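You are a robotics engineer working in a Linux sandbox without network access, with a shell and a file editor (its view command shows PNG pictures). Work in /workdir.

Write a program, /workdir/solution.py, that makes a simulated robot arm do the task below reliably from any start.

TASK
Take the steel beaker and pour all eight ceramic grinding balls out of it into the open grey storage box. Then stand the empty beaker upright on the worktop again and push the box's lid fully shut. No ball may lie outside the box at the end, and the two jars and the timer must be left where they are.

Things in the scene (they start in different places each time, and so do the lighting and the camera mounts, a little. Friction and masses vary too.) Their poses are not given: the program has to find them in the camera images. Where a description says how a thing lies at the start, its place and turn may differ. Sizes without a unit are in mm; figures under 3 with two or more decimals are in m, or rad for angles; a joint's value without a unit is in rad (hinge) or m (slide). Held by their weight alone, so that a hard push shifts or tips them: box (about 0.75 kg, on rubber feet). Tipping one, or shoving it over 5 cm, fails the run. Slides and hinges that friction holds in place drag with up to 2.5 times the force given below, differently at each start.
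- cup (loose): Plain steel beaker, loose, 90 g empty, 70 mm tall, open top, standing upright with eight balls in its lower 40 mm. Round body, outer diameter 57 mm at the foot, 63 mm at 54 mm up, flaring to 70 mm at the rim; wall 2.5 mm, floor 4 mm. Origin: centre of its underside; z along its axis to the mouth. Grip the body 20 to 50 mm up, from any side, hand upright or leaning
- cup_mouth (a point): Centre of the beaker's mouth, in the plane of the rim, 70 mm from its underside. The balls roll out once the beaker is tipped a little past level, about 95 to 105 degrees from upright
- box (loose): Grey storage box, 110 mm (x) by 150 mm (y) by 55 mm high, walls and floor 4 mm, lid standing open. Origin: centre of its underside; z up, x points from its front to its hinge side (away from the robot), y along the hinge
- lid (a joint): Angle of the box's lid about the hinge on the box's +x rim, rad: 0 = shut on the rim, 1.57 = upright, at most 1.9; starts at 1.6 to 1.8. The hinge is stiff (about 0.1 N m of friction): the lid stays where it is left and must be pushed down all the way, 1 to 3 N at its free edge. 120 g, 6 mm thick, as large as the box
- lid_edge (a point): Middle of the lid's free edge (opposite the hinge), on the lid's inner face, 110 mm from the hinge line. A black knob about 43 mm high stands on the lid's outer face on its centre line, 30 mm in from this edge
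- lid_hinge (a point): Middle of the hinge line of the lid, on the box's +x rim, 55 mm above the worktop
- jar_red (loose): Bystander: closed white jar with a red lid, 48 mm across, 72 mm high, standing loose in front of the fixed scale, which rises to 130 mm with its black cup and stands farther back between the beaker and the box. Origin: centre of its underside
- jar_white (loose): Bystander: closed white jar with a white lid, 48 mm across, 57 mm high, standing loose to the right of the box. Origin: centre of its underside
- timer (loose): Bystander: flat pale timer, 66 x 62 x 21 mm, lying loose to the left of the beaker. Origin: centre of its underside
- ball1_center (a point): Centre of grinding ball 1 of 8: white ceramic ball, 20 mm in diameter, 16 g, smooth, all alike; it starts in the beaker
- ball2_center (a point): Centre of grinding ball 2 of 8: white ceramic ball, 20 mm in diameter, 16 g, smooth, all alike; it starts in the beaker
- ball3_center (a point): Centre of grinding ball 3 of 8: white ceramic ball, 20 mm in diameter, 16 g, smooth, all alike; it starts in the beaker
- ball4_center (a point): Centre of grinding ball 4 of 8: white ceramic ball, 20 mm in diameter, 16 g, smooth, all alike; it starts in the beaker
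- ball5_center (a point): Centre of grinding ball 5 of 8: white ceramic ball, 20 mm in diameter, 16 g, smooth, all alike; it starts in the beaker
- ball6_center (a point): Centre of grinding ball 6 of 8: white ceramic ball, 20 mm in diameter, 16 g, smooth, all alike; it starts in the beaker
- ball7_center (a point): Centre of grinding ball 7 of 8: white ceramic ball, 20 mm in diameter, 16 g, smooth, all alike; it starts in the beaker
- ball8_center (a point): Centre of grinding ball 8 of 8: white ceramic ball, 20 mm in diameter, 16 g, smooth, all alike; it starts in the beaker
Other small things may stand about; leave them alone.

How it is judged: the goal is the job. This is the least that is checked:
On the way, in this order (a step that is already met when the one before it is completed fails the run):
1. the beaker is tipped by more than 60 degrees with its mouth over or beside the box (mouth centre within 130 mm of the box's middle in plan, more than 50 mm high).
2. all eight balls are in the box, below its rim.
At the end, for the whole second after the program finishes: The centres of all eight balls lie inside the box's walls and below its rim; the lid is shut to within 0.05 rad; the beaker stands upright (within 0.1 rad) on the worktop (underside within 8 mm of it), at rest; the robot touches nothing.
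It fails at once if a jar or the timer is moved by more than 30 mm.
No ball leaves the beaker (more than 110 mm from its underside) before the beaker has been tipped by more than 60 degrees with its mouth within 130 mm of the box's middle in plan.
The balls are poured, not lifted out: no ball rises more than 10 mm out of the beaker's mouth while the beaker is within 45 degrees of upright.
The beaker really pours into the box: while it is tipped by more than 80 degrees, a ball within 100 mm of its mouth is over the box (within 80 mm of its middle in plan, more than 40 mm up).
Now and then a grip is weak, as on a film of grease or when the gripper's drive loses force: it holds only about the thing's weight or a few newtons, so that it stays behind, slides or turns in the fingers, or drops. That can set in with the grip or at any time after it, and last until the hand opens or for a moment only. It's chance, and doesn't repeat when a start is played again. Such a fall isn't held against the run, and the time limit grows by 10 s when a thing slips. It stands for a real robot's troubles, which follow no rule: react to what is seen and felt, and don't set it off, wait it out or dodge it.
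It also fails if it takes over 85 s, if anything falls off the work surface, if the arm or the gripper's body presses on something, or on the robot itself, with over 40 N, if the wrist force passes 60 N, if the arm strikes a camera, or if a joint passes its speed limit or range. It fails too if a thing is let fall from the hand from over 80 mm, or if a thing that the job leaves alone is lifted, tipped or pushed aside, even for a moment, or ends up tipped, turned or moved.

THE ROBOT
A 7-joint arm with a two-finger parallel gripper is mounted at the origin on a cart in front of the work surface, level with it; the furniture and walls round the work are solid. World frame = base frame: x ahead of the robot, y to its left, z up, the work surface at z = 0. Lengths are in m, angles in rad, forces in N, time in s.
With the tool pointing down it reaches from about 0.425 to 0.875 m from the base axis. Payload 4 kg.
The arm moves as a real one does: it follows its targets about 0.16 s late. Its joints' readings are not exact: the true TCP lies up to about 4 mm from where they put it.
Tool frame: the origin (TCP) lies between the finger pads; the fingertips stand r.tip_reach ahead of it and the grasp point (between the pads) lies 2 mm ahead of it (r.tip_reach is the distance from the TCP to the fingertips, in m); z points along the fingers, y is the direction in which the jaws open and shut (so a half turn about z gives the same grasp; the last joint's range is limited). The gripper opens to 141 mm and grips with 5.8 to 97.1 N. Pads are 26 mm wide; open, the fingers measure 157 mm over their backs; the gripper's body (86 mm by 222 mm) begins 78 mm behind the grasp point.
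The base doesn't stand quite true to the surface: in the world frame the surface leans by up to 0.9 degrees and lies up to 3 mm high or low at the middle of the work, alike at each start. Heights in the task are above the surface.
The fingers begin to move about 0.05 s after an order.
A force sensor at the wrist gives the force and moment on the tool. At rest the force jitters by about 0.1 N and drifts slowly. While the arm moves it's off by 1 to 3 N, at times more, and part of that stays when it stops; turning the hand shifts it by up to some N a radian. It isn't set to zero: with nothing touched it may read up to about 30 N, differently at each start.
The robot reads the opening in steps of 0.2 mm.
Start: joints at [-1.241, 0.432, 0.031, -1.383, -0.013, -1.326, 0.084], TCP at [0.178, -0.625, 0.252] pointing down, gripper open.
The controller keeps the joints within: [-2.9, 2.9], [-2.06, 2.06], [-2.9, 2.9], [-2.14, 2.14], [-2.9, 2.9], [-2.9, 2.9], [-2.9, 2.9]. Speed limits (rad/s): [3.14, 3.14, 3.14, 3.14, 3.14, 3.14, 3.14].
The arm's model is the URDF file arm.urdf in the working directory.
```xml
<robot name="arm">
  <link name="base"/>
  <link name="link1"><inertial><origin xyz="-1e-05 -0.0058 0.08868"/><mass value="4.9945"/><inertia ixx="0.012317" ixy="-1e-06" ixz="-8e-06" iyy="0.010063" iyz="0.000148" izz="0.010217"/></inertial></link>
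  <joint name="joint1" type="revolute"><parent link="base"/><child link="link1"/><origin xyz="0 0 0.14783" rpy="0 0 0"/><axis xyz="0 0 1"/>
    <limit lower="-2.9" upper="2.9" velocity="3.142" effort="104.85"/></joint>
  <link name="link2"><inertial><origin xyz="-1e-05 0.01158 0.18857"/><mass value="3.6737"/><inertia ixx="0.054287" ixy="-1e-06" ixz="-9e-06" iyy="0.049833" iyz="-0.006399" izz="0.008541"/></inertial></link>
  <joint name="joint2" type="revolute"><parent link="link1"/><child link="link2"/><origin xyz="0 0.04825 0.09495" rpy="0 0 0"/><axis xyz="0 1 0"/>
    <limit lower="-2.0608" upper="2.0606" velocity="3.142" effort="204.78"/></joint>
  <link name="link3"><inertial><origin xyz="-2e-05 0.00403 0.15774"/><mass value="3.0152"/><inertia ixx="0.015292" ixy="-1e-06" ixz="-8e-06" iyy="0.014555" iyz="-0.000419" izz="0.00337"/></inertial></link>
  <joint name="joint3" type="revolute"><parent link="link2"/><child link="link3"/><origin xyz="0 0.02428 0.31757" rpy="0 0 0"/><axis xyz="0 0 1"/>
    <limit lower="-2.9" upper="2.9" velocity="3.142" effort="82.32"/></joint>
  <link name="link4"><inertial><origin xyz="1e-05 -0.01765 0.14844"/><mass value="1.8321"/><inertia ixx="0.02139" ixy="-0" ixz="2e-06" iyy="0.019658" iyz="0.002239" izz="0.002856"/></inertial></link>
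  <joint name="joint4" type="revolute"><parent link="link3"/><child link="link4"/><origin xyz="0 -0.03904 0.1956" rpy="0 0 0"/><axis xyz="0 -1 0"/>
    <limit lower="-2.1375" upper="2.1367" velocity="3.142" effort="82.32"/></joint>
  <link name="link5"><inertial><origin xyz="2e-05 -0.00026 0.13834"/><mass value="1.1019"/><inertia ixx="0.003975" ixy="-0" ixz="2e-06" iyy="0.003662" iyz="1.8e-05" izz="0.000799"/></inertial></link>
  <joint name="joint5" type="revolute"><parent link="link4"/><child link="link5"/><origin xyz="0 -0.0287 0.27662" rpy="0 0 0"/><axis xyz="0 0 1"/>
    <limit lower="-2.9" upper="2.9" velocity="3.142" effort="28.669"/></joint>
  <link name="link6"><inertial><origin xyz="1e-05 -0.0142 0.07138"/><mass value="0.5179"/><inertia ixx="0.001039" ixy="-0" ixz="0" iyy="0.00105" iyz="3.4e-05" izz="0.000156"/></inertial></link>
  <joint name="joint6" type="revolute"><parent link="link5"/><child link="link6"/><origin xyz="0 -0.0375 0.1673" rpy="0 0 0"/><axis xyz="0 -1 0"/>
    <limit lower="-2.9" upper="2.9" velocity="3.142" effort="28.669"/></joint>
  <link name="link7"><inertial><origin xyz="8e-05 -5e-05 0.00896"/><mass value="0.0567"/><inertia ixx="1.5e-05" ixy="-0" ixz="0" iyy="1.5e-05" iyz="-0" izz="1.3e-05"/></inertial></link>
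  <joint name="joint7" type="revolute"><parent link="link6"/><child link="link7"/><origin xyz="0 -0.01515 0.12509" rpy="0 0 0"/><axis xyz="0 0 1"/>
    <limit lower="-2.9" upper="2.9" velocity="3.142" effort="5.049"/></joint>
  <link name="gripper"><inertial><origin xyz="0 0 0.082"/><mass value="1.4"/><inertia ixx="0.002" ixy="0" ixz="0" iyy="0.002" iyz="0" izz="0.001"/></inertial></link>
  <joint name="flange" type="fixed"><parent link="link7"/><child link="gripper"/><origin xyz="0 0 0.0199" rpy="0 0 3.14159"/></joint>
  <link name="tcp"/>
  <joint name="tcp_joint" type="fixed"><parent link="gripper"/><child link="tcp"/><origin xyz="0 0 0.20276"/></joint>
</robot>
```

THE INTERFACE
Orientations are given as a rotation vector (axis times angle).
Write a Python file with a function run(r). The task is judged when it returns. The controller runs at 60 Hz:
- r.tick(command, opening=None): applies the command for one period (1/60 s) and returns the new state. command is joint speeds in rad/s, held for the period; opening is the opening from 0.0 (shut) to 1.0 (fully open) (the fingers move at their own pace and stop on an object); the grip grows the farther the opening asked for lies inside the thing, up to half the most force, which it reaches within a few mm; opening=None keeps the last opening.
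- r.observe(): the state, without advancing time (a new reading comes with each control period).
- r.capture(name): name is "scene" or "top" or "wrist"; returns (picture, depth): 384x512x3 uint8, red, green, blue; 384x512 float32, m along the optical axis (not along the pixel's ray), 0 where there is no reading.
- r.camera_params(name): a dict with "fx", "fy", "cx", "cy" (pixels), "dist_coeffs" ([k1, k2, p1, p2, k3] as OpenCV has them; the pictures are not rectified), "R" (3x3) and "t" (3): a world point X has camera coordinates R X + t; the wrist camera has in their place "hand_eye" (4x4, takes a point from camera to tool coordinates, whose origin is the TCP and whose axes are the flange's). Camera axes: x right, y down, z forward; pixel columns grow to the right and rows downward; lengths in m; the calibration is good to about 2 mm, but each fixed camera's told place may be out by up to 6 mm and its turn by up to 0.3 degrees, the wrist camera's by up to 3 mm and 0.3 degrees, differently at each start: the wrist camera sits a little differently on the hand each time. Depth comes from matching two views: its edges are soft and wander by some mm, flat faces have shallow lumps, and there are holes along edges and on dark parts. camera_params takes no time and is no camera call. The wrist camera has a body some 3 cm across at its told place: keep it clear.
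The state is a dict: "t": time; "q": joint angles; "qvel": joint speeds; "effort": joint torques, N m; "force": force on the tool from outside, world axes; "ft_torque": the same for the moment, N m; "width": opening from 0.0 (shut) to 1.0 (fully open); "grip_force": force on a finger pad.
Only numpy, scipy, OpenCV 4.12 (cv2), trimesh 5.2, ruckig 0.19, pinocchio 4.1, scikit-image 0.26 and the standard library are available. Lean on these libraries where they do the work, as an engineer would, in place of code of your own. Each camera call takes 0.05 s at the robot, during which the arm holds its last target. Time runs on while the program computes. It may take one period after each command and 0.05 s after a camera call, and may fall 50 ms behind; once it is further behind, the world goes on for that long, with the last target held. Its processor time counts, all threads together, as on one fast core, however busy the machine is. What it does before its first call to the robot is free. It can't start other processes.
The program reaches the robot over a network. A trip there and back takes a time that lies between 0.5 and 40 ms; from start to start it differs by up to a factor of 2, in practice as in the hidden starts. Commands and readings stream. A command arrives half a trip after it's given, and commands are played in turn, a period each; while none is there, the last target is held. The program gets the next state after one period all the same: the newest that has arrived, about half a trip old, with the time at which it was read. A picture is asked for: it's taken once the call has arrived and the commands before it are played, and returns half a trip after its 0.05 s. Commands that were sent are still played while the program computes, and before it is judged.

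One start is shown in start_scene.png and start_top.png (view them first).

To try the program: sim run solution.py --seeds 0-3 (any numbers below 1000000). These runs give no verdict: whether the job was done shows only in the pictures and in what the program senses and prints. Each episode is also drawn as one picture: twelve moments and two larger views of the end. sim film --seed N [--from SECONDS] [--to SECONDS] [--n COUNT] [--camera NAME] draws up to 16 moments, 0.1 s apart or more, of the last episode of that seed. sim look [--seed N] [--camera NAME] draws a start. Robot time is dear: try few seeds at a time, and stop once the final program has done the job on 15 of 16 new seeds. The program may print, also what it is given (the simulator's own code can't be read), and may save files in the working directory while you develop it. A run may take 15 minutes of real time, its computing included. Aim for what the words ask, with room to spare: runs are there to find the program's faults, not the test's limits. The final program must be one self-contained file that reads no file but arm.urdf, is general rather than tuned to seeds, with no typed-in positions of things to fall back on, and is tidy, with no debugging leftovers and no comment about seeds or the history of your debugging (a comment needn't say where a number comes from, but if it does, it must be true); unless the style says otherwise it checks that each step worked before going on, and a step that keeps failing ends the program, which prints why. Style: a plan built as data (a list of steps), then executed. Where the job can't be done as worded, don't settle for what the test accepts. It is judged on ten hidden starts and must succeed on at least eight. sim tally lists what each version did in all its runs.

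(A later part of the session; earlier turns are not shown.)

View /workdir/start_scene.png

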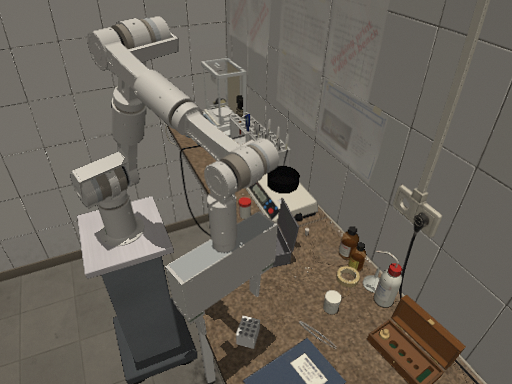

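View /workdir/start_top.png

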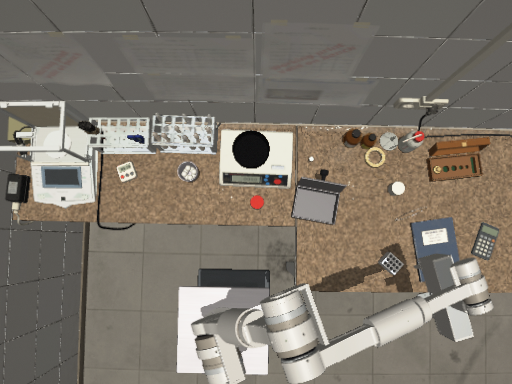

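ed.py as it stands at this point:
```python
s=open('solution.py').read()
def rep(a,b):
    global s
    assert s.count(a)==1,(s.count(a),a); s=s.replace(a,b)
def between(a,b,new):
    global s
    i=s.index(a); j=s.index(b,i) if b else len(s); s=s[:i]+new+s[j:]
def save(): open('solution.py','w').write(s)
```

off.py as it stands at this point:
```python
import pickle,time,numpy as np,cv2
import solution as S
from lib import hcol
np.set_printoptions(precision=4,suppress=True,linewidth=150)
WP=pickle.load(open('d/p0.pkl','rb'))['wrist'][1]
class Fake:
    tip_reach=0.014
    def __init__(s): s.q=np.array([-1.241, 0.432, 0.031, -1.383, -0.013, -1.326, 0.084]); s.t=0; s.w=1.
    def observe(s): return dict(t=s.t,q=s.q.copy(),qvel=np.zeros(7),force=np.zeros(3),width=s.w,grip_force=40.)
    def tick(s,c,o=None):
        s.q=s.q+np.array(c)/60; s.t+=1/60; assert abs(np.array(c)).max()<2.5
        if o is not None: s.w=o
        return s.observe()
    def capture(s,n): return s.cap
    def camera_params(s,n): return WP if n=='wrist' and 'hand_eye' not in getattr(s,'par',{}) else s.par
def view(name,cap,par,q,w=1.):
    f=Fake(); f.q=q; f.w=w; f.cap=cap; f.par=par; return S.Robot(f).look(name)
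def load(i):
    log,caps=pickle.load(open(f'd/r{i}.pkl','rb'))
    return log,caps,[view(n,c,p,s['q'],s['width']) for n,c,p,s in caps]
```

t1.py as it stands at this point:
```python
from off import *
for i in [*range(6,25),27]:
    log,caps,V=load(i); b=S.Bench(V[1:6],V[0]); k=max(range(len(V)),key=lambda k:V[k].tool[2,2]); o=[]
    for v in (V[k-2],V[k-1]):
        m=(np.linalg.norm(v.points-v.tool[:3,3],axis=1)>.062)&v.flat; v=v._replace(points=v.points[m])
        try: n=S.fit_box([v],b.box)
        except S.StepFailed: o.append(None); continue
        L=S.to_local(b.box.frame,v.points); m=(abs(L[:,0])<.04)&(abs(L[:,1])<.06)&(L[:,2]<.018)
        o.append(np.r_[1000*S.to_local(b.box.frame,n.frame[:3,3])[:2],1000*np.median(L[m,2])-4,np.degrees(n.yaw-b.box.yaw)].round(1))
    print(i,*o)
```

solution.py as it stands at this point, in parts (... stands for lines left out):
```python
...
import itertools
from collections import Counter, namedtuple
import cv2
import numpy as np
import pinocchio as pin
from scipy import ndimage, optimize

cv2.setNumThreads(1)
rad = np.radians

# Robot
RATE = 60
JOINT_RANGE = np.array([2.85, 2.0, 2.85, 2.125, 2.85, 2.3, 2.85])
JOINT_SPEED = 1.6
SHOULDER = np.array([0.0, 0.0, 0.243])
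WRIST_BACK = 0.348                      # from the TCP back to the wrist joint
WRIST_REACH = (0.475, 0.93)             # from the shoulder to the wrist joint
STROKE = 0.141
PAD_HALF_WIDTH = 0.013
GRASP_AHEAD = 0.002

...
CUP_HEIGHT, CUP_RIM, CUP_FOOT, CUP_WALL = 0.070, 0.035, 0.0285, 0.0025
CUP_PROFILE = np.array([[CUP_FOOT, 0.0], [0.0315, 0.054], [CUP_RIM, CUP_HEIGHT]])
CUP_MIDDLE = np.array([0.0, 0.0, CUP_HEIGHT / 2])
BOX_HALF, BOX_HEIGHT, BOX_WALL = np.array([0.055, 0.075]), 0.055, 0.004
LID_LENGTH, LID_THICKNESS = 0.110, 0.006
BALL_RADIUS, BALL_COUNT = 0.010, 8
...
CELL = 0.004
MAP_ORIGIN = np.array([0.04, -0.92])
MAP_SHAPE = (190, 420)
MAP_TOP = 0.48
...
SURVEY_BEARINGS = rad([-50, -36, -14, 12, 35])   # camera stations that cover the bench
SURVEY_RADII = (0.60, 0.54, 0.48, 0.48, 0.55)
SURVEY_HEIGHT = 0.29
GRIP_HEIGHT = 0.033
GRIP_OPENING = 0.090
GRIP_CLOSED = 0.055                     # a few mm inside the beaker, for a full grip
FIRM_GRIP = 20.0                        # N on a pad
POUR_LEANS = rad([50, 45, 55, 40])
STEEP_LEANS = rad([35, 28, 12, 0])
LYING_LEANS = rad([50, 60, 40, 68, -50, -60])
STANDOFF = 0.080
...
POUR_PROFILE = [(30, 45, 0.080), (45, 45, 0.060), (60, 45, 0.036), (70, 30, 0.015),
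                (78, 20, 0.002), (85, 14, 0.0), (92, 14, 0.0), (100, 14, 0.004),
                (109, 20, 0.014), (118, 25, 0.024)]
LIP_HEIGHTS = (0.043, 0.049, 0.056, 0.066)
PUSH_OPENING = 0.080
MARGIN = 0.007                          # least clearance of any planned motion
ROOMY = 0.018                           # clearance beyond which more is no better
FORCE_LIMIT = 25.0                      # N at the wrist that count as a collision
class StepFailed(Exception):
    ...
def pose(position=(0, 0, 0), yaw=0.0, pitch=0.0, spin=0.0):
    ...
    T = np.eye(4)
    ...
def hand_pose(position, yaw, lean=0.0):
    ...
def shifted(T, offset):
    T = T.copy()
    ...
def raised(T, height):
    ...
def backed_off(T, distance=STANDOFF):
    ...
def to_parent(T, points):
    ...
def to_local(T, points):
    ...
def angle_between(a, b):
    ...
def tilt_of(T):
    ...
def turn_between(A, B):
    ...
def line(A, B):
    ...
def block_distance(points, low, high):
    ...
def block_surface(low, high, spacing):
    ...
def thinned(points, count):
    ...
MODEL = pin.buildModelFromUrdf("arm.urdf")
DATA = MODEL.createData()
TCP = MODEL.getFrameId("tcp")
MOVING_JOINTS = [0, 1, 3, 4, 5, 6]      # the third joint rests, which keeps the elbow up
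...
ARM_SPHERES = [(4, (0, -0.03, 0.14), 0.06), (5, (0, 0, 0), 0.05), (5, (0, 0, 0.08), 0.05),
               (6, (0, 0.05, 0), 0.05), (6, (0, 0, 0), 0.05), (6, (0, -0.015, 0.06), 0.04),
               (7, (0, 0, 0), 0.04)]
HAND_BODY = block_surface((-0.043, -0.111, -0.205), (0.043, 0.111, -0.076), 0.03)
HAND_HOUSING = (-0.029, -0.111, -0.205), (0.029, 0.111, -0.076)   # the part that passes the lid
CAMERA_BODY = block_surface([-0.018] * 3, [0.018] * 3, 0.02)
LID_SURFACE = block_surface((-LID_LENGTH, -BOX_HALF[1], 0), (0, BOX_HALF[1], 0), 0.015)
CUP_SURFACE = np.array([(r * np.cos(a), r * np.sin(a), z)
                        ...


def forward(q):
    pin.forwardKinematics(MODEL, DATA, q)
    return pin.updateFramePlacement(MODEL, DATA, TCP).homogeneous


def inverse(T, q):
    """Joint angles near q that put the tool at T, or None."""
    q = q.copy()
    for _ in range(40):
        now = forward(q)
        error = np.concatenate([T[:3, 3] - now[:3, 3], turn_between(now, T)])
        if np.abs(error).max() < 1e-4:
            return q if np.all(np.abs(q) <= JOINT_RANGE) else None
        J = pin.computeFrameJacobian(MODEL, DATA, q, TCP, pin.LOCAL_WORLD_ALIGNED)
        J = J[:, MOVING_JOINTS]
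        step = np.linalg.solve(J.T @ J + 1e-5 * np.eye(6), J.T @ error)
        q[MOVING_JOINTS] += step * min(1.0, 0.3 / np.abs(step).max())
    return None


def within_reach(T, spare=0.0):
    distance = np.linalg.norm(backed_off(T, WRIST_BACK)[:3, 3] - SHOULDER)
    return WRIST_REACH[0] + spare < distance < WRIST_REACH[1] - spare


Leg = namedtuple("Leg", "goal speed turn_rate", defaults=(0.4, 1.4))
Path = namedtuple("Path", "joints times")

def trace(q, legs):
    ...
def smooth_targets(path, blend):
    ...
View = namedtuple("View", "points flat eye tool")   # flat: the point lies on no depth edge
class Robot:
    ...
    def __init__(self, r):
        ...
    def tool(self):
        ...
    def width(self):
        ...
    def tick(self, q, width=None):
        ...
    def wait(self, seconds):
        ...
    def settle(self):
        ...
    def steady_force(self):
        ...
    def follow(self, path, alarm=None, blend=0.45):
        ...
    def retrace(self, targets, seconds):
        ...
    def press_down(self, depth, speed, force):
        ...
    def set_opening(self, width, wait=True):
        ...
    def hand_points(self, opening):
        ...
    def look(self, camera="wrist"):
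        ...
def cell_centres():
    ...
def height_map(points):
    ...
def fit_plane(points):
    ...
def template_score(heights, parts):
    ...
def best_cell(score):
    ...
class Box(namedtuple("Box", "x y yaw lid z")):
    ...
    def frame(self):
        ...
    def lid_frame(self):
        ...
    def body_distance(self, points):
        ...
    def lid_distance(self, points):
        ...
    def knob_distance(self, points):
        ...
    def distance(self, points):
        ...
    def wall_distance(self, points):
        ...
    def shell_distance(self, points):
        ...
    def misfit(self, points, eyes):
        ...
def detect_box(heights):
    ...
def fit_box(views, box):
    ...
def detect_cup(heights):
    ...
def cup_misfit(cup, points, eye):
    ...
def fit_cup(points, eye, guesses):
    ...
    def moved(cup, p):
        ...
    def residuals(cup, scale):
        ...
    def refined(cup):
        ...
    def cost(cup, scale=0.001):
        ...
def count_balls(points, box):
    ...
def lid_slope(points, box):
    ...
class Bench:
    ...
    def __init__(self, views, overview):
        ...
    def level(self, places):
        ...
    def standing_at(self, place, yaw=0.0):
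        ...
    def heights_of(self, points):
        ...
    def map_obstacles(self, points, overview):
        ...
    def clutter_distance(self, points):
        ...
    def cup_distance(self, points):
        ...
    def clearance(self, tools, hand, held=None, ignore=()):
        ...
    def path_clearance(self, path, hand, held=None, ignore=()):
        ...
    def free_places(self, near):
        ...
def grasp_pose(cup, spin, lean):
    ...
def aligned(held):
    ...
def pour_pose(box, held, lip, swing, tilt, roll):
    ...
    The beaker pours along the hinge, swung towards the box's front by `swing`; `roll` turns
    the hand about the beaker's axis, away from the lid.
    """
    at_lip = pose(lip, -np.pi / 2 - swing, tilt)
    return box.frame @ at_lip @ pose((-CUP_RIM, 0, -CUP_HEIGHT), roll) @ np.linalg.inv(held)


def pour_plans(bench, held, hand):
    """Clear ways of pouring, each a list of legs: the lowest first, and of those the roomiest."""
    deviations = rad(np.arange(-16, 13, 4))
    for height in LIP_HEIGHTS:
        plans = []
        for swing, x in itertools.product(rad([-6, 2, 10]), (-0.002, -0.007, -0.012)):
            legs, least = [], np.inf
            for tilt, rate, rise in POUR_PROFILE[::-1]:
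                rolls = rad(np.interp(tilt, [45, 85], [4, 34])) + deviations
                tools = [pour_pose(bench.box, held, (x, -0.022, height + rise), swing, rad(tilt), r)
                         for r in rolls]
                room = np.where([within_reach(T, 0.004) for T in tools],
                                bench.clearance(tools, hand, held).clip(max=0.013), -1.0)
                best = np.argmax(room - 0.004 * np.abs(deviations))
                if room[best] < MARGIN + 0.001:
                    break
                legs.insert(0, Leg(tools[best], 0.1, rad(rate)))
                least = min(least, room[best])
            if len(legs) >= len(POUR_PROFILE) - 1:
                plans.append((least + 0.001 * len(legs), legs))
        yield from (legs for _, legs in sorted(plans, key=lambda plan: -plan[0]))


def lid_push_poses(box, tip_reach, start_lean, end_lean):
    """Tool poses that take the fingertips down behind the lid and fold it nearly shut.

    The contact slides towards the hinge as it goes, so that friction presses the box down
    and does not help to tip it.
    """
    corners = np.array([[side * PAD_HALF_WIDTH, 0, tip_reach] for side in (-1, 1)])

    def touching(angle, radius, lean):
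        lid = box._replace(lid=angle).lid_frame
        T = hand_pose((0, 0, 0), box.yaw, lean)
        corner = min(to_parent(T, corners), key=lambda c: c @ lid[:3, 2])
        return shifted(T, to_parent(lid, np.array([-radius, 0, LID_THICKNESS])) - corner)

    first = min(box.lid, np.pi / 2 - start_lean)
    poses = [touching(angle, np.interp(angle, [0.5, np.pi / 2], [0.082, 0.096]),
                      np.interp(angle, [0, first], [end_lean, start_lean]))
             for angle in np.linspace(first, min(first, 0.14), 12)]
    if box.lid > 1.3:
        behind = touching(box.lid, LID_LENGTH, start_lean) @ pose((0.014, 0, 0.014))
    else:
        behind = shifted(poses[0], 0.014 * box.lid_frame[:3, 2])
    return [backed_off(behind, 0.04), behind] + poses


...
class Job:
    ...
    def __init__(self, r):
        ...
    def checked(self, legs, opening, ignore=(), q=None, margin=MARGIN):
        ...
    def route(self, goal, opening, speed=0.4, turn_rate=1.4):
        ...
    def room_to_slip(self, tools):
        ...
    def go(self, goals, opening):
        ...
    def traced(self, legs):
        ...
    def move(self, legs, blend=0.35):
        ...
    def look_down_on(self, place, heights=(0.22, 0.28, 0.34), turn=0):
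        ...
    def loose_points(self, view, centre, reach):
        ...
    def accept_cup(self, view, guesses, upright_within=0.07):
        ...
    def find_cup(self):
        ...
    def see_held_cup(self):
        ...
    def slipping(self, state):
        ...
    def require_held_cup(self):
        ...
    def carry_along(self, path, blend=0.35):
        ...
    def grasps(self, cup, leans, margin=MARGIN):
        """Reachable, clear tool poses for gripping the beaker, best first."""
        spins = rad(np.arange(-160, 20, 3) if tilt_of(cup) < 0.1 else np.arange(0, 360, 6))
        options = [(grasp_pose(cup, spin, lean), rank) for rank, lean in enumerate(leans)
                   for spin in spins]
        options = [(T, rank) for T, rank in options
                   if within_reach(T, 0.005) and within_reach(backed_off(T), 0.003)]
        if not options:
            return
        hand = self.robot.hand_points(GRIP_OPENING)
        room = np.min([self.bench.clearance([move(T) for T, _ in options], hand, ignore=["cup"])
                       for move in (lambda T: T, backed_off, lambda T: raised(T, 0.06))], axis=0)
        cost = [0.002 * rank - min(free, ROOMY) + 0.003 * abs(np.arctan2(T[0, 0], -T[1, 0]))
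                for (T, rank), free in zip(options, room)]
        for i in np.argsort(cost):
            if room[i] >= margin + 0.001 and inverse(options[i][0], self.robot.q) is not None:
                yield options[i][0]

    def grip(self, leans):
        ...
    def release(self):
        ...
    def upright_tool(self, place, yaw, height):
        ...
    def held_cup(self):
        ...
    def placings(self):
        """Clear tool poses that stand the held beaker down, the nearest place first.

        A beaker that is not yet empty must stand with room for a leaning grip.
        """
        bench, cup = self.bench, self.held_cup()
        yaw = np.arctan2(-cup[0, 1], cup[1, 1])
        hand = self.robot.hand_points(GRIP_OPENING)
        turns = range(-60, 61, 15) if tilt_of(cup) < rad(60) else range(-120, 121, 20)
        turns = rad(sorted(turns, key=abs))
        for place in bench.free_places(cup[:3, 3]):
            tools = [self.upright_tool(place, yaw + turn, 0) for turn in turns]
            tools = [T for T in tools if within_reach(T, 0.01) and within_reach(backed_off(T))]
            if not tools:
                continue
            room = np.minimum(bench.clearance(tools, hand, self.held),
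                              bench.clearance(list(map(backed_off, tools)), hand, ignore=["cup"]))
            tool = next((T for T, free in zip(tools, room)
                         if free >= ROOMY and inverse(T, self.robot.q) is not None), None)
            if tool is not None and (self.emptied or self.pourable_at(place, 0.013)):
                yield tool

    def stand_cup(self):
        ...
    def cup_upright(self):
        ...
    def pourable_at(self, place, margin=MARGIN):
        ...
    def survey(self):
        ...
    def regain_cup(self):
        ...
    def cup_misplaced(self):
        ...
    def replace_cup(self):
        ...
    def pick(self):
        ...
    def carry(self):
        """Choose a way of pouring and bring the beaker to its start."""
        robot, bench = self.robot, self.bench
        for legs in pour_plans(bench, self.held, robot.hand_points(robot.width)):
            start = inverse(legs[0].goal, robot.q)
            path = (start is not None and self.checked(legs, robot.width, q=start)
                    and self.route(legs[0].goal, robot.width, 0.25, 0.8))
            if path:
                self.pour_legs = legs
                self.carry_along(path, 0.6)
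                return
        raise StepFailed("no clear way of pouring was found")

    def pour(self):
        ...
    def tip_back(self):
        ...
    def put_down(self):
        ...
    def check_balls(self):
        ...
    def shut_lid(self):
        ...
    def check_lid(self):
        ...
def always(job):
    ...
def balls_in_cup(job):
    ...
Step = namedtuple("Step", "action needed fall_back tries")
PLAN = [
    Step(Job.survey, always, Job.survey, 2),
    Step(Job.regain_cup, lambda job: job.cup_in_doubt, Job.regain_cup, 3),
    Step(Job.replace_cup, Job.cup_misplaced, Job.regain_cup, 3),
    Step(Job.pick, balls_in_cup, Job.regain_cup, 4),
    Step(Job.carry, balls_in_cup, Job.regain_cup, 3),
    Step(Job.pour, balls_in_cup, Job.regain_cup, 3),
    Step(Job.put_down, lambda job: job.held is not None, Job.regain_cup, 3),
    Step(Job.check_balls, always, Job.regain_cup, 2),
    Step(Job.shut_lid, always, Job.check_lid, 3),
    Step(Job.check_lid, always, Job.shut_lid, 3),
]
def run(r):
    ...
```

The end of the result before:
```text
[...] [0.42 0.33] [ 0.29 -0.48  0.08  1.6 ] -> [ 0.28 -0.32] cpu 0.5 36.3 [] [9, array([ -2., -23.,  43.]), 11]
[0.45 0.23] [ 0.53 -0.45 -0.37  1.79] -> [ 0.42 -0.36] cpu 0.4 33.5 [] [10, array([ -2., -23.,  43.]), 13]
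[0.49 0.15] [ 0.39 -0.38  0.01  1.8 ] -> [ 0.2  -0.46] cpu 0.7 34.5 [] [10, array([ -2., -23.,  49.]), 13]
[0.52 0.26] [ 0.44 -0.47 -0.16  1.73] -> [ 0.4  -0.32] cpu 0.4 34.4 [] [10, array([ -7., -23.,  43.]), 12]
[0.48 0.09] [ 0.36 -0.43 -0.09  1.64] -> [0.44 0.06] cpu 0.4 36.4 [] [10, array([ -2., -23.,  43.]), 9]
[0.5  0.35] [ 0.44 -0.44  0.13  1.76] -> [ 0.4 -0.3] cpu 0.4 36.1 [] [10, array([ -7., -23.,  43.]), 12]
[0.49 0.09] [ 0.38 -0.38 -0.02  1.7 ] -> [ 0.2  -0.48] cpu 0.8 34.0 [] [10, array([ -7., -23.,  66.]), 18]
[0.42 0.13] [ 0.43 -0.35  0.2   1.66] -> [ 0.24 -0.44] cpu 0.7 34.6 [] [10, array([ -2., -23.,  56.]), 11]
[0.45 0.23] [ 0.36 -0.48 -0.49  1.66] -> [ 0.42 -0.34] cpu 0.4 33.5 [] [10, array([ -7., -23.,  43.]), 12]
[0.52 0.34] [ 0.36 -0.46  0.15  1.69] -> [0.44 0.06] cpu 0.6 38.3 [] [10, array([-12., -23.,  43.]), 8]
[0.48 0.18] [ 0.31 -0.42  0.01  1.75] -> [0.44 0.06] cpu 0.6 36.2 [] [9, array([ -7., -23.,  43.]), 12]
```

```bash
cd /workdir; export OPENBLAS_NUM_THREADS=1; sed '/^rng=/,$d' t2.py > t3.py; cat >> t3.py <<'E'
for cup,bx in [((.42,.17),(.38,-.41,.17,1.7)),((.44,.16),(.41,-.34,.06,1.7)),((.49,.09),(.38,-.38,-.02,1.7)),((.44,.31),(.38,-.33,-.15,1.75))]:
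    j=J(Fake()); j.bench=BB=copy.copy(B); BB.box=S.Box(*bx,0.); BB.cup=B.standing_at(np.array(cup)); BB.map_obstacles(pts,top); survey(j); j.pick(); r=j.robot; print(bx)
    for n,legs in zip(range(6),S.pour_plans(BB,j.held,r.hand_points(r.width))):
        st=S.inverse(legs[0].goal,r.q); p=st is not None and S.trace(st,legs)
        print('  ',len(legs),st if st is None else st.round(2),bool(p),p and (BB.path_clearance(p,r.hand_points(r.width),j.held).min()*1000).round(1),bool(j.route(legs[0].goal,r.width)),np.array([np.linalg.norm(S.backed_off(l.goal,.348)[:3,3]-S.SHOULDER) for l in legs[:6]]))
E
python t3.py
```

```text
(0.38, -0.41, 0.17, 1.7)
   10 None False False False [0.4864 0.5432 0.5735 0.5912 0.6151 0.6425]
   10 None False False False [0.4896 0.5127 0.5755 0.581  0.6109 0.6379]
   10 None False False False [0.4868 0.5408 0.5846 0.6122 0.6411 0.6704]
   10 None False False False [0.4832 0.5405 0.5715 0.5899 0.62   0.6477]
   10 None False False False [0.4892 0.5431 0.5865 0.6186 0.642  0.6711]
   10 None False False False [0.4888 0.5455 0.5755 0.5998 0.6222 0.6433]
(0.41, -0.34, 0.06, 1.7)
   10 None False False False [0.4889 0.5264 0.5306 0.5292 0.5429 0.566 ]
   10 None False False False [0.4929 0.4868 0.5335 0.513  0.5366 0.5595]
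   10 None False False False [0.4892 0.5226 0.5416 0.5513 0.5711 0.5969]
   10 None False False False [0.4849 0.5228 0.5277 0.5269 0.5499 0.5731]
   10 None False False False [0.4917 0.525  0.5436 0.5614 0.5722 0.5977]
   10 None False False False [0.4913 0.5288 0.5327 0.5413 0.5532 0.5668]
(0.38, -0.38, -0.02, 1.7)
   10 None False False False [0.4797 0.4911 0.5389 0.5197 0.5437 0.5668]
   10 None False False False [0.4916 0.5303 0.536  0.5356 0.5499 0.5732]
   10 None False False False [0.4919 0.5265 0.547  0.5577 0.5781 0.6041]
   10 None False False False [0.4876 0.5267 0.5331 0.5333 0.5568 0.5802]
   10 None False False False [0.4795 0.5289 0.549  0.5676 0.5791 0.6048]
   10 None False False False [0.494  0.5327 0.5381 0.5476 0.56   0.574 ]
(0.38, -0.33, -0.15, 1.75)
   10 None False False False [0.4864 0.5073 0.4905 0.4861 0.4892 0.4967]
   10 None False False False [0.4908 0.5114 0.494  0.4892 0.4805 0.4992]
   10 None False False False [0.4867 0.5026 0.5009 0.4954 0.5071 0.5294]
   10 None False False False [0.482  0.5033 0.487  0.483  0.4865 0.5169]
   10 None False False False [0.4892 0.5051 0.5031 0.5082 0.5179 0.5302]
   10 None False False False [0.4888 0.5098 0.4928 0.4879 0.4905 0.4977]
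```

```bash
cd /workdir; export OPENBLAS_NUM_THREADS=1; sed '/^rng=/,$d' t2.py > t3.py; cat >> t3.py <<'E'
S.JOINT_RANGE=np.full(7,9.)
for cup,bx in [((.42,.17),(.38,-.41,.17,1.7)),((.49,.09),(.38,-.38,-.02,1.7)),((.44,.31),(.38,-.33,-.15,1.75))]:
    j=J(Fake()); j.bench=BB=copy.copy(B); BB.box=S.Box(*bx,0.); BB.cup=B.standing_at(np.array(cup)); BB.map_obstacles(pts,top); survey(j); j.pick(); r=j.robot; print(bx,r.q)
    legs=next(S.pour_plans(BB,j.held,r.hand_points(r.width))); q=r.q
    for l in legs[:4]: q=S.inverse(l.goal,q); print(q,np.linalg.norm(S.backed_off(l.goal,.348)[:3,3]-S.SHOULDER))
E
python t3.py
```

```text
(0.38, -0.41, 0.17, 1.7) [ 0.8451  0.7106  0.031  -1.8327 -0.531  -1.3812  2.7843]
[-0.5705  0.232   0.031  -2.1516 -0.5116 -0.5893  1.3845] 0.48639158870471355
[-0.7064  0.3058  0.031  -1.9592 -0.0613 -0.7822  0.8922] 0.5431939036143554
[-0.9129  0.4001  0.031  -1.8348  0.3292 -0.9496  0.3387] 0.5735003615239693
[-1.0637  0.5118  0.031  -1.763   0.5597 -1.0977 -0.019 ] 0.5912370956973519
(0.38, -0.38, -0.02, 1.7) [ 0.6769  0.698   0.031  -1.8777 -0.6951 -1.2885  2.6988]
[-0.4913  0.2221  0.031  -2.1716 -0.5478 -0.6186  1.6249] 0.47969729033233993
[-0.6987  0.2276  0.031  -2.0766  0.0529 -0.6182  0.8668] 0.49110393423997983
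[-0.8606  0.3428  0.031  -1.922   0.3518 -0.8559  0.5506] 0.5388581125897998
[-1.1015  0.4411  0.031  -1.9277  0.774  -0.9622 -0.1406] 0.5197128554288447
(0.38, -0.33, -0.15, 1.75) [ 0.9547  0.8704  0.031  -1.4725 -0.4491 -1.5891  2.7538]
[-0.3645  0.2319  0.031  -2.1527 -0.5225 -0.7676  1.8884] 0.4864187935228087
[-0.5409  0.2418  0.031  -2.0564 -0.117  -0.7781  1.4177] 0.5073328836809848
[-0.7848  0.2609  0.031  -2.0418  0.3641 -0.7642  0.7313] 0.49048746166571344
[-0.958   0.3399  0.031  -2.0221  0.6531 -0.8521  0.3064] 0.48609414682786356
```

```bash
cd /workdir; export OPENBLAS_NUM_THREADS=1; python - <<'E'
from ed import *
between("def pour_plans(","def lid_push_poses",'''def plan_pour(bench, held, hand, q, lip, swing):
    """Legs of a pour about one place of the lip, and their least clearance; None if blocked.

    The first tilt of the profile is left out if the arm cannot fold that far.
    """
    deviations, legs, least = rad(np.arange(-20, 13, 4)), [], np.inf
    for index, (tilt, rate, rise) in enumerate(POUR_PROFILE):
        rolls = rad(np.interp(tilt, [45, 85], [4, 34])) + deviations
        tools = [pour_pose(bench.box, held, np.add(lip, [0, 0, rise]), swing, rad(tilt), roll)
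                 for roll in rolls]
        room = bench.clearance(tools, hand, held).clip(max=0.013)
        for i in np.argsort(0.004 * np.abs(deviations) - room):
            reached = inverse(tools[i], q) if room[i] > MARGIN + 0.001 else None
            if reached is not None and np.all(np.abs(reached) < JOINT_RANGE - 0.015):
                q, least = reached, min(least, room[i])
                legs.append(Leg(tools[i], 0.1, rad(rate)))
                break
        else:
            if index > 0:
                return None
    return legs, least


def pour_plans(bench, held, hand, q):
    """Clear ways of pouring, each a list of legs: the lowest first, and of those the roomiest."""
    for height in LIP_HEIGHTS:
        plans = [plan_pour(bench, held, hand, q, (x, -0.022, height), swing)
                 for swing in rad([-6, 2, 10]) for x in (-0.002, -0.007, -0.012)]
        for legs, _ in sorted(filter(None, plans), key=lambda p: -p[1] - 0.001 * len(p[0])):
            yield legs


''')
rep("robot.hand_points(robot.width)):\n            start","robot.hand_points(robot.width), robot.q):\n            start")
save()
E
python t2.py 5 150 > d/o.txt; grep -c ' 43\.\]' d/o.txt; grep -v ' 43\.\]' d/o.txt; grep Giving d/o.txt; grep -o 'cpu [0-9.]*' d/o.txt | sort -k2 -n | tail -3
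```

```text
148
[0.45 0.18] [ 0.41 -0.31 -0.52  1.68] -> [ 0.2  -0.38] cpu 0.8 33.5 [] [10, array([ -7., -23.,  49.]), 11]
[0.52 0.33] [ 0.49 -0.37  0.18  1.67] -> [ 0.3  -0.38] cpu 0.6 36.0 [] [10, array([ -7., -23.,  49.]), 13]
[0.54 0.3 ] [ 0.51 -0.39 -0.45  1.65] -> [0.54 0.3 ] cpu 0.5 Giving ['  6.9 s  pick: the arm cannot follow the motion'] [9, array([ -2., -23.,  43.]), 11]
cpu 0.8
cpu 0.8
cpu 0.8
```

```bash
cd /workdir; export OPENBLAS_NUM_THREADS=1; python - <<'E'
from ed import *
rep('''def inverse(T, q):
    """Joint angles near q that put the tool at T, or None."""''','''def inverse(T, q, spare=0.0):
    """Joint angles near q, and `spare` inside their range, that put the tool at T; or None."""''')
rep("np.all(np.abs(q) <= JOINT_RANGE) else None","np.all(np.abs(q) <= JOINT_RANGE - spare) else None")
rep('''            reached = inverse(tools[i], q) if room[i] > MARGIN + 0.001 else None
            if reached is not None and np.all(np.abs(reached) < JOINT_RANGE - 0.015):
''','''            reached = inverse(tools[i], q, JOINT_SPARE) if room[i] > MARGIN + 0.001 else None
            if reached is not None:
''')
rep("JOINT_SPEED = 1.6\n","JOINT_SPARE = 0.015                     # kept in hand for aiming again\nJOINT_SPEED = 1.6\n")
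rep('''        options = [(T, rank) for T, rank in options
                   if within_reach(T, 0.005) and within_reach(backed_off(T), 0.003)]
''','''        options = [(T, rank) for T, rank in options
                   if within_reach(T) and within_reach(backed_off(T))]
''')
rep('''        room = np.min([self.bench.clearance([move(T) for T, _ in options], hand, ignore=["cup"])
                       for move in (lambda T: T, backed_off, lambda T: raised(T, 0.06))], axis=0)
''','''        moves = (lambda T: T, backed_off, lambda T: raised(T, 0.06))
        room = np.min([self.bench.clearance([move(T) for T, _ in options], hand, ignore=["cup"])
                       for move in moves], axis=0)
''')
rep('''            if room[i] >= margin + 0.001 and inverse(options[i][0], self.robot.q) is not None:
                yield options[i][0]
''','''            T = options[i][0]
            if room[i] >= margin + 0.001 and all(
                    inverse(move(T), self.robot.q, JOINT_SPARE) is not None for move in moves):
                yield T
''')
rep('''            tool = next((T for T, free in zip(tools, room)
                         if free >= ROOMY and inverse(T, self.robot.q) is not None), None)
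''','''            tool = next((T for T, free in zip(tools, room) if free >= ROOMY
                         and inverse(T, self.robot.q, JOINT_SPARE) is not None), None)
''')
rep('''def within_reach(T, spare=0.0):
''','''def within_reach(T, spare=0.0):
    """Quick, rough test of whether the elbow lets the wrist get there."""
''')
save()
E
awk 'length>100{print FILENAME":"FNR": "length}' solution.py
(python t2.py 5 150 > d/o.txt & python t2.py 6 150 > d/o2.txt; wait); cat d/o.txt d/o2.txt > d/o3.txt; grep -c ' 43\.\]' d/o3.txt; grep -v ' 43\.\]' d/o3.txt; grep -v '\[\] \[' d/o3.txt; cat solution.py harness.py > dev.py; sim run dev.py --seeds 20,17,23,11 | grep -v drawn; sim tally | tail -1
```

```text
298
[0.45 0.18] [ 0.41 -0.31 -0.52  1.68] -> [ 0.2  -0.38] cpu 0.8 33.5 [] [10, array([ -7., -23.,  49.]), 11]
[0.52 0.33] [ 0.49 -0.37  0.18  1.67] -> [ 0.3  -0.38] cpu 0.6 36.0 [] [10, array([ -7., -23.,  49.]), 13]
seed 20: ran (47.78 s, 1.95 s of it while the program computed)
  peaks (forces smoothed over 0.04 s; joint_speed as a share of its limit): {'wrist_N': 14.51, 'joint_speed': 0.52}
  printed:
           fit_box [0.369, -0.3701, -0.114, 1.6876, 0.0004]
      7.6 s  survey: done
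           held True 12.5 [ 4.7  1.5 -2.3] 51.1 60.5 48.1 False
           held True 13.5 [ 4.7  1.6 -2.2] 51.1 60.5 48.2 False
     13.5 s  pick: done
           held True 17.9 [ 5.   1.5 -2.1] 50.5 60.5 48.2 False
     17.9 s  carry: done
           held True 19.8 [ 4.6  1.6 -2. ] 50.8 60.5 48.2 False
           held True 24.0 [ 6.4  1.7 -2.5] 48.5 60.0 48.3 True
     24.0 s  pour: done
           held True 26.7 [ 5.7  1.5 -2.2] 48.5 60.0 48.3 True
           held True 30.2 [ 6.   1.3 -2.5] 48.5 60.0 48.3 True
     34.0 s  put_down: done
           fit_box [0.3682, -0.3711, -0.1171, 1.6925, 0.0004]
           count_balls 8
     37.2 s  check_balls: done
     44.9 s  shut_lid: done
     46.4 s  check_lid: done
    log 28
seed 17: ran (48.62 s, 1.95 s of it while the program computed)
  peaks (forces smoothed over 0.04 s; joint_speed as a share of its limit): {'wrist_N': 13.83, 'joint_speed': 0.53}
  printed:
           fit_box [0.4012, -0.4554, -0.2003, 1.6578, 0.005]
      7.6 s  survey: done
           held True 12.6 [ 6.5  1.1 -1.4] 51.8 60.3 48.4 False
           held True 13.6 [ 6.9  1.2 -1.7] 51.8 60.3 48.4 False
     13.6 s  pick: done
           held True 18.5 [ 6.4  1.4 -1.5] 52.0 60.3 48.4 False
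     18.5 s  carry: done
           held True 20.7 [ 6.3  1.3 -1.2] 51.9 60.3 48.4 False
           held True 25.2 [ 7.8  1.  -1.7] 50.0 60.0 48.5 True
     25.2 s  pour: done
           held True 28.3 [ 7.5  0.9 -1.9] 50.3 60.0 48.5 True
           held True 30.6 [ 7.6  1.1 -1.9] 50.4 60.0 48.5 True
     34.5 s  put_down: done
           fit_box [0.4039, -0.4554, -0.2027, 1.6535, 0.005]
           count_balls 8
     37.8 s  check_balls: done
     45.8 s  shut_lid: done
     47.2 s  check_lid: done
    log 31
seed 23: ran (47.61 s, 1.74 s of it while the program computed)
  peaks (forces smoothed over 0.04 s; joint_speed as a share of its limit): {'wrist_N': 15.84, 'joint_speed': 0.56}
  printed:
           fit_box [0.4024, -0.3031, -0.3295, 1.7392, 0.0035]
      7.9 s  survey: done
           held True 12.7 [ 3.1  2.  -1. ] 50.9 61.1 48.4 False
           held True 13.7 [ 3.3  2.1 -1. ] 51.0 61.1 48.5 False
     13.7 s  pick: done
           held True 17.4 [ 3.   1.9 -0.9] 51.0 61.1 48.4 False
     17.4 s  carry: done
           held True 19.5 [ 3.3  2.  -1. ] 50.9 61.1 48.4 False
           held True 23.8 [ 4.5  2.  -0.8] 47.6 61.1 48.3 True
     23.8 s  pour: done
           held True 27.0 [ 4.5  1.8 -0.9] 47.7 61.1 48.4 True
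           held True 29.4 [ 4.7  1.7 -1.1] 47.8 61.1 48.4 True
     33.8 s  put_down: done
           fit_box [0.4018, -0.3056, -0.3461, 1.74, 0.0035]
           count_balls 8
     37.0 s  check_balls: done
     44.9 s  shut_lid: done
     46.2 s  check_lid: done
    log 29
seed 11: ran (49.11 s, 1.67 s of it while the program computed)
  peaks (forces smoothed over 0.04 s; joint_speed as a share of its limit): {'wrist_N': 16.85, 'joint_speed': 0.55}
  printed:
           fit_box [0.322, -0.4055, -0.39, 1.6041, 0.0006]
      7.9 s  survey: done
           held True 12.5 [ 4.1  2.5 -0.7] 50.7 60.0 48.1 False
           held True 13.5 [ 4.7  2.7 -1.2] 50.7 60.0 48.2 False
     13.5 s  pick: done
           held True 18.2 [ 4.6  2.8 -1. ] 50.4 60.0 48.2 False
     18.2 s  carry: done
           held True 19.9 [ 4.3  2.6 -0.8] 50.5 60.0 48.2 False
           held True 24.4 [ 5.3  2.7 -1.1] 49.4 59.8 48.4 True
     24.4 s  pour: done
           held True 27.3 [ 5.1  2.5 -1.2] 49.4 59.8 48.4 True
           held True 31.2 [ 4.9  2.5 -1. ] 49.4 59.8 48.4 True
     35.0 s  put_down: done
           fit_box [0.3193, -0.4086, -0.3936, 1.6403, 0.0006]
           count_balls 8
     38.8 s  check_balls: done
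     46.5 s  shut_lid: done
     47.7 s  check_lid: done
    log 30
4 run
The program as it stands hasn't run.
```

```bash
cd /workdir; export OPENBLAS_NUM_THREADS=1; sim tally | tail -2; cat > t1.py <<'E'
from off import *
for i in (28,29,30,31):
    log,caps,V=load(i); b=S.Bench(V[1:6],V[0]); j=S.Job(Fake()); j.bench=b; j.held=S.aligned(np.linalg.inv(S.grasp_pose(np.eye(4),0,np.radians(50))))
    j.robot.look=lambda:V[9]; j.robot.state=caps[9][3]; j.see_held_cup()
    L=[l[2] for l in log if caps[9][3]['t']<l[2]['t']<caps[12][3]['t']]; c=b.clearance([S.forward(s['q']) for s in L[::3]],j.robot.hand_points(.06),j.held)
    F=np.array([s['force'] for s in L]); print(i,'min clearance as driven',(c.min()*1000).round(1),'at',round(L[3*c.argmin()]['t'],1),'force dev',np.abs(F-np.median(F,0)).max(0).round(1))
    for k in (9,10,11,12):
        v=V[k]; P=v.points[v.flat]; Q=S.to_local(b.box.lid_frame,P); m=(Q[:,0]<-.02)&(Q[:,0]>-.1)&(abs(Q[:,1])<.065)&(abs(Q[:,2])<.012); c=np.polyfit(Q[m,0],Q[m,2],1); print('    lid slope %.3f off %.1f'%(c[0],1000*c[1]),end='')
    print()
E
python t1.py; sim film --seed 20 --from 21.0 --to 24.0 --n 16 --camera wrist
```

View /workdir/pics/part_2_20.png

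```text
version 16, dev.py: 4 runs, on seeds 11,17,20,23; peak wrist force 17 N, highest fall 68 mm, largest shift of a thing to be left alone 0 mm
The program as it stands hasn't run.
28 min clearance as driven 7.4 at 20.3 force dev [6.5 4.5 2.1]
    lid slope -0.005 off -0.4    lid slope -0.007 off -0.5    lid slope -0.008 off 0.5    lid slope -0.006 off -0.5
29 min clearance as driven 7.8 at 18.0 force dev [4.3 5.4 2.6]
    lid slope -0.006 off 0.2    lid slope -0.010 off -0.7    lid slope -0.011 off -0.4    lid slope -0.002 off 0.3
30 min clearance as driven 6.2 at 20.6 force dev [4.9 3.2 2.7]
    lid slope -0.042 off 0.0    lid slope -0.044 off -0.1    lid slope -0.047 off 0.8    lid slope -0.039 off 0.1
31 min clearance as driven 9.5 at 21.1 force dev [3.  3.4 2.6]
    lid slope 0.006 off 0.8    lid slope -0.002 off 0.3    lid slope -0.010 off 1.2    lid slope -0.002 off 0.2
picture: /workdir/pics/part_2_20.png
```

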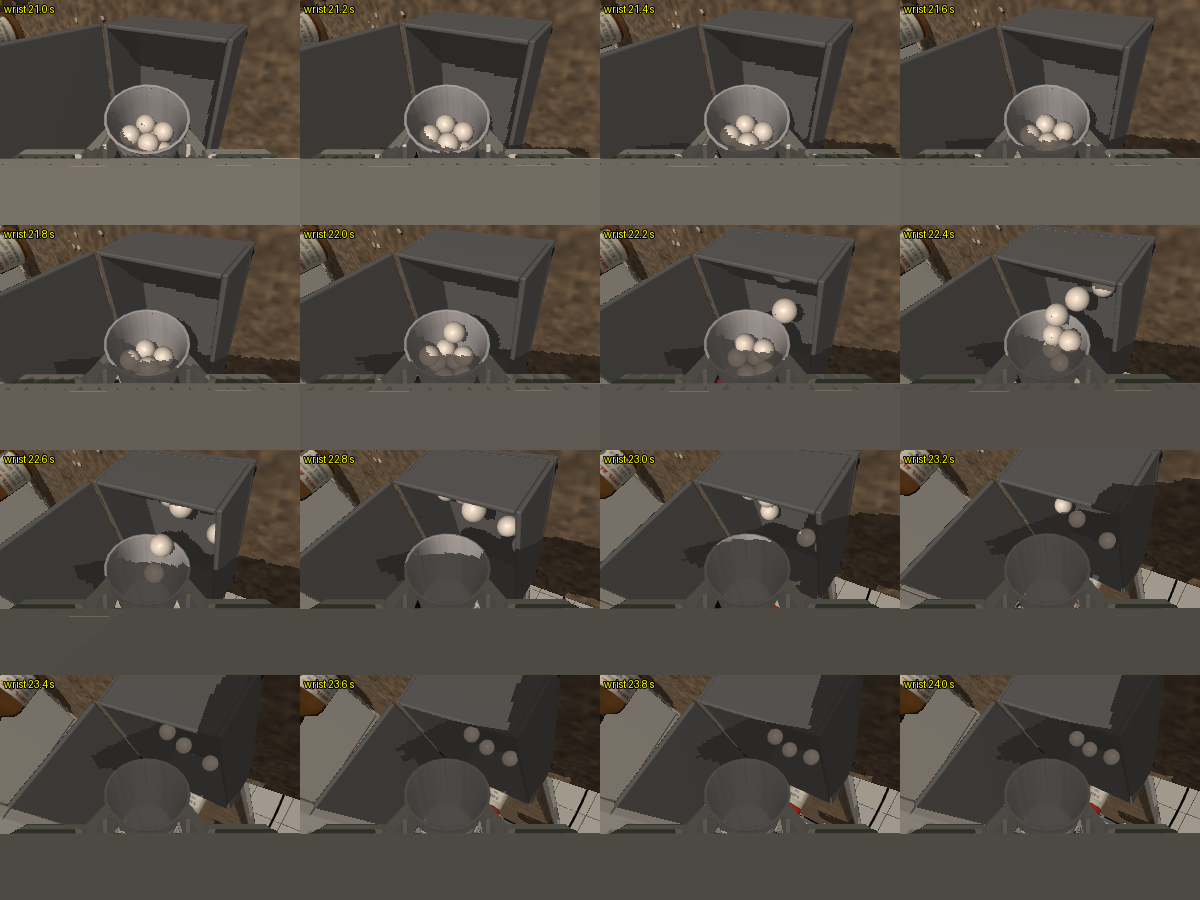

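```bash
cd /workdir; mk(){ cat solution.py harness.py inject.py > f$1.py; echo "FAULT=($2)" >> f$1.py; }
mk B "lambda j: j.pour_cups and tilt_of(j.held_cup())>rad(84),1.1,99"; sim run fB.py --seeds 25 | grep -v -E 'drawn|rest'; sim run solution.py --seeds 200-207 > d/out.txt; grep -v -E 'drawn|printed|(survey|pick|carry|pour|put_down|shut_lid): done' d/out.txt; sim tally | tail -2
```

```text
seed 25: ran (68.94 s, 2.72 s of it while the program computed)
  peaks (forces smoothed over 0.04 s; joint_speed as a share of its limit): {'wrist_N': 13.33, 'joint_speed': 0.54}
  printed:
           fit_box [0.4217, -0.4486, -0.1984, 1.6166, -0.0017]
      7.6 s  survey: done
           held True 12.3 [ 5.3 -0.5 -1.3] 50.7 60.7 48.4 False
           held True 13.2 [ 5.1 -0.5 -1.3] 50.8 60.7 48.5 False
     13.2 s  pick: done
           held True 18.3 [ 5.4 -0.7 -1.3] 50.5 60.7 48.4 False
     18.3 s  carry: done
           held True 20.4 [ 5.2 -0.8 -1.1] 50.6 60.7 48.4 False
       FAULT at 22.09
           held True 22.8 [ 7.6 -0.2 -0.1] 28.5 62.0 5.4 False
     22.8 s  pour: the beaker slipped by 3 mm and 22 degrees
           held True 22.9 [ 7.6  0.  -0.1] 28.3 62.0 5.4 False
           held True 26.2 [ 7.3 -0.4 -0.1] 28.7 62.0 5.3 False
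           held True 28.6 [ 7.2 -0.5  0.4] 28.1 62.0 5.3 False
     32.5 s  regain_cup: done
           held True 35.9 [ 2.  -0.5 -3.9] 40.4 60.9 48.0 False
           held True 36.9 [ 2.  -0.7 -3.8] 40.2 60.9 48.2 False
     36.9 s  pick: done
           held True 39.4 [ 2.2 -0.6 -3.8] 40.0 60.9 48.3 False
     39.4 s  carry: done
           held True 41.7 [ 2.5 -0.7 -4. ] 40.3 60.9 48.3 False
           held True 46.3 [ 2.9 -0.5 -4.3] 41.7 60.9 48.5 True
     46.3 s  pour: done
           held True 49.3 [ 2.6 -0.7 -3.9] 41.3 60.9 48.5 True
           held True 51.7 [ 2.7 -0.8 -4. ] 41.4 60.9 48.5 True
     55.9 s  put_down: done
           fit_box [0.421, -0.4476, -0.2013, 1.6096, -0.0017]
           count_balls 8
     58.9 s  check_balls: done
     66.2 s  shut_lid: done
     67.5 s  check_lid: done
    log 32
1 run
seed 200: ran (32.59 s, 3.41 s of it while the program computed)
  peaks (forces smoothed over 0.04 s; joint_speed as a share of its limit): {'wrist_N': 5.21, 'joint_speed': 0.43}
     13.6 s  carry: no clear way of pouring was found
     18.1 s  regain_cup: done
     22.1 s  carry: no clear way of pouring was found
     26.6 s  regain_cup: done
     30.7 s  carry: no clear way of pouring was found
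    Giving up: carry failed 3 times, last because no clear way of pouring was found.
seed 201: ran (47.45 s, 1.76 s of it while the program computed)
  peaks (forces smoothed over 0.04 s; joint_speed as a share of its limit): {'wrist_N': 12.26, 'joint_speed': 0.54}
     37.2 s  check_balls: done
     46.1 s  check_lid: done
seed 202: ran (49.35 s, 1.43 s of it while the program computed)
  peaks (forces smoothed over 0.04 s; joint_speed as a share of its limit): {'wrist_N': 15.03, 'joint_speed': 0.52}
     39.1 s  check_balls: done
     48.0 s  check_lid: done
seed 203: ran (53.95 s, 1.98 s of it while the program computed)
  peaks (forces smoothed over 0.04 s; joint_speed as a share of its limit): {'wrist_N': 11.71, 'joint_speed': 0.52}
     12.9 s  pick: the grip has gone weak
     16.4 s  regain_cup: done
     44.2 s  check_balls: done
     52.6 s  check_lid: done
seed 204: ran (47.15 s, 1.51 s of it while the program computed)
  peaks (forces smoothed over 0.04 s; joint_speed as a share of its limit): {'wrist_N': 14.87, 'joint_speed': 0.53}
     36.9 s  check_balls: done
     45.9 s  check_lid: done
seed 205: ran (47.94 s, 1.85 s of it while the program computed)
  peaks (forces smoothed over 0.04 s; joint_speed as a share of its limit): {'wrist_N': 14.68, 'joint_speed': 0.55}
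     37.7 s  check_balls: done
     46.6 s  check_lid: done
seed 206: ran (46.06 s, 1.64 s of it while the program computed)
  peaks (forces smoothed over 0.04 s; joint_speed as a share of its limit): {'wrist_N': 13.04, 'joint_speed': 0.55}
     35.9 s  check_balls: done
     44.8 s  check_lid: done
seed 207: ran (47.53 s, 1.89 s of it while the program computed)
  peaks (forces smoothed over 0.04 s; joint_speed as a share of its limit): {'wrist_N': 13.0, 'joint_speed': 0.54}
     36.9 s  check_balls: done
     46.2 s  check_lid: done
8 run
version 17, fB.py: 1 runs, on seeds 25; peak wrist force 13 N, highest fall 59 mm, largest shift of a thing to be left alone 0 mm
version 18, solution.py as it stands: 8 runs, on seeds 200-207; peak wrist force 15 N, highest fall 72 mm, largest shift of a thing to be left alone 0 mm
```

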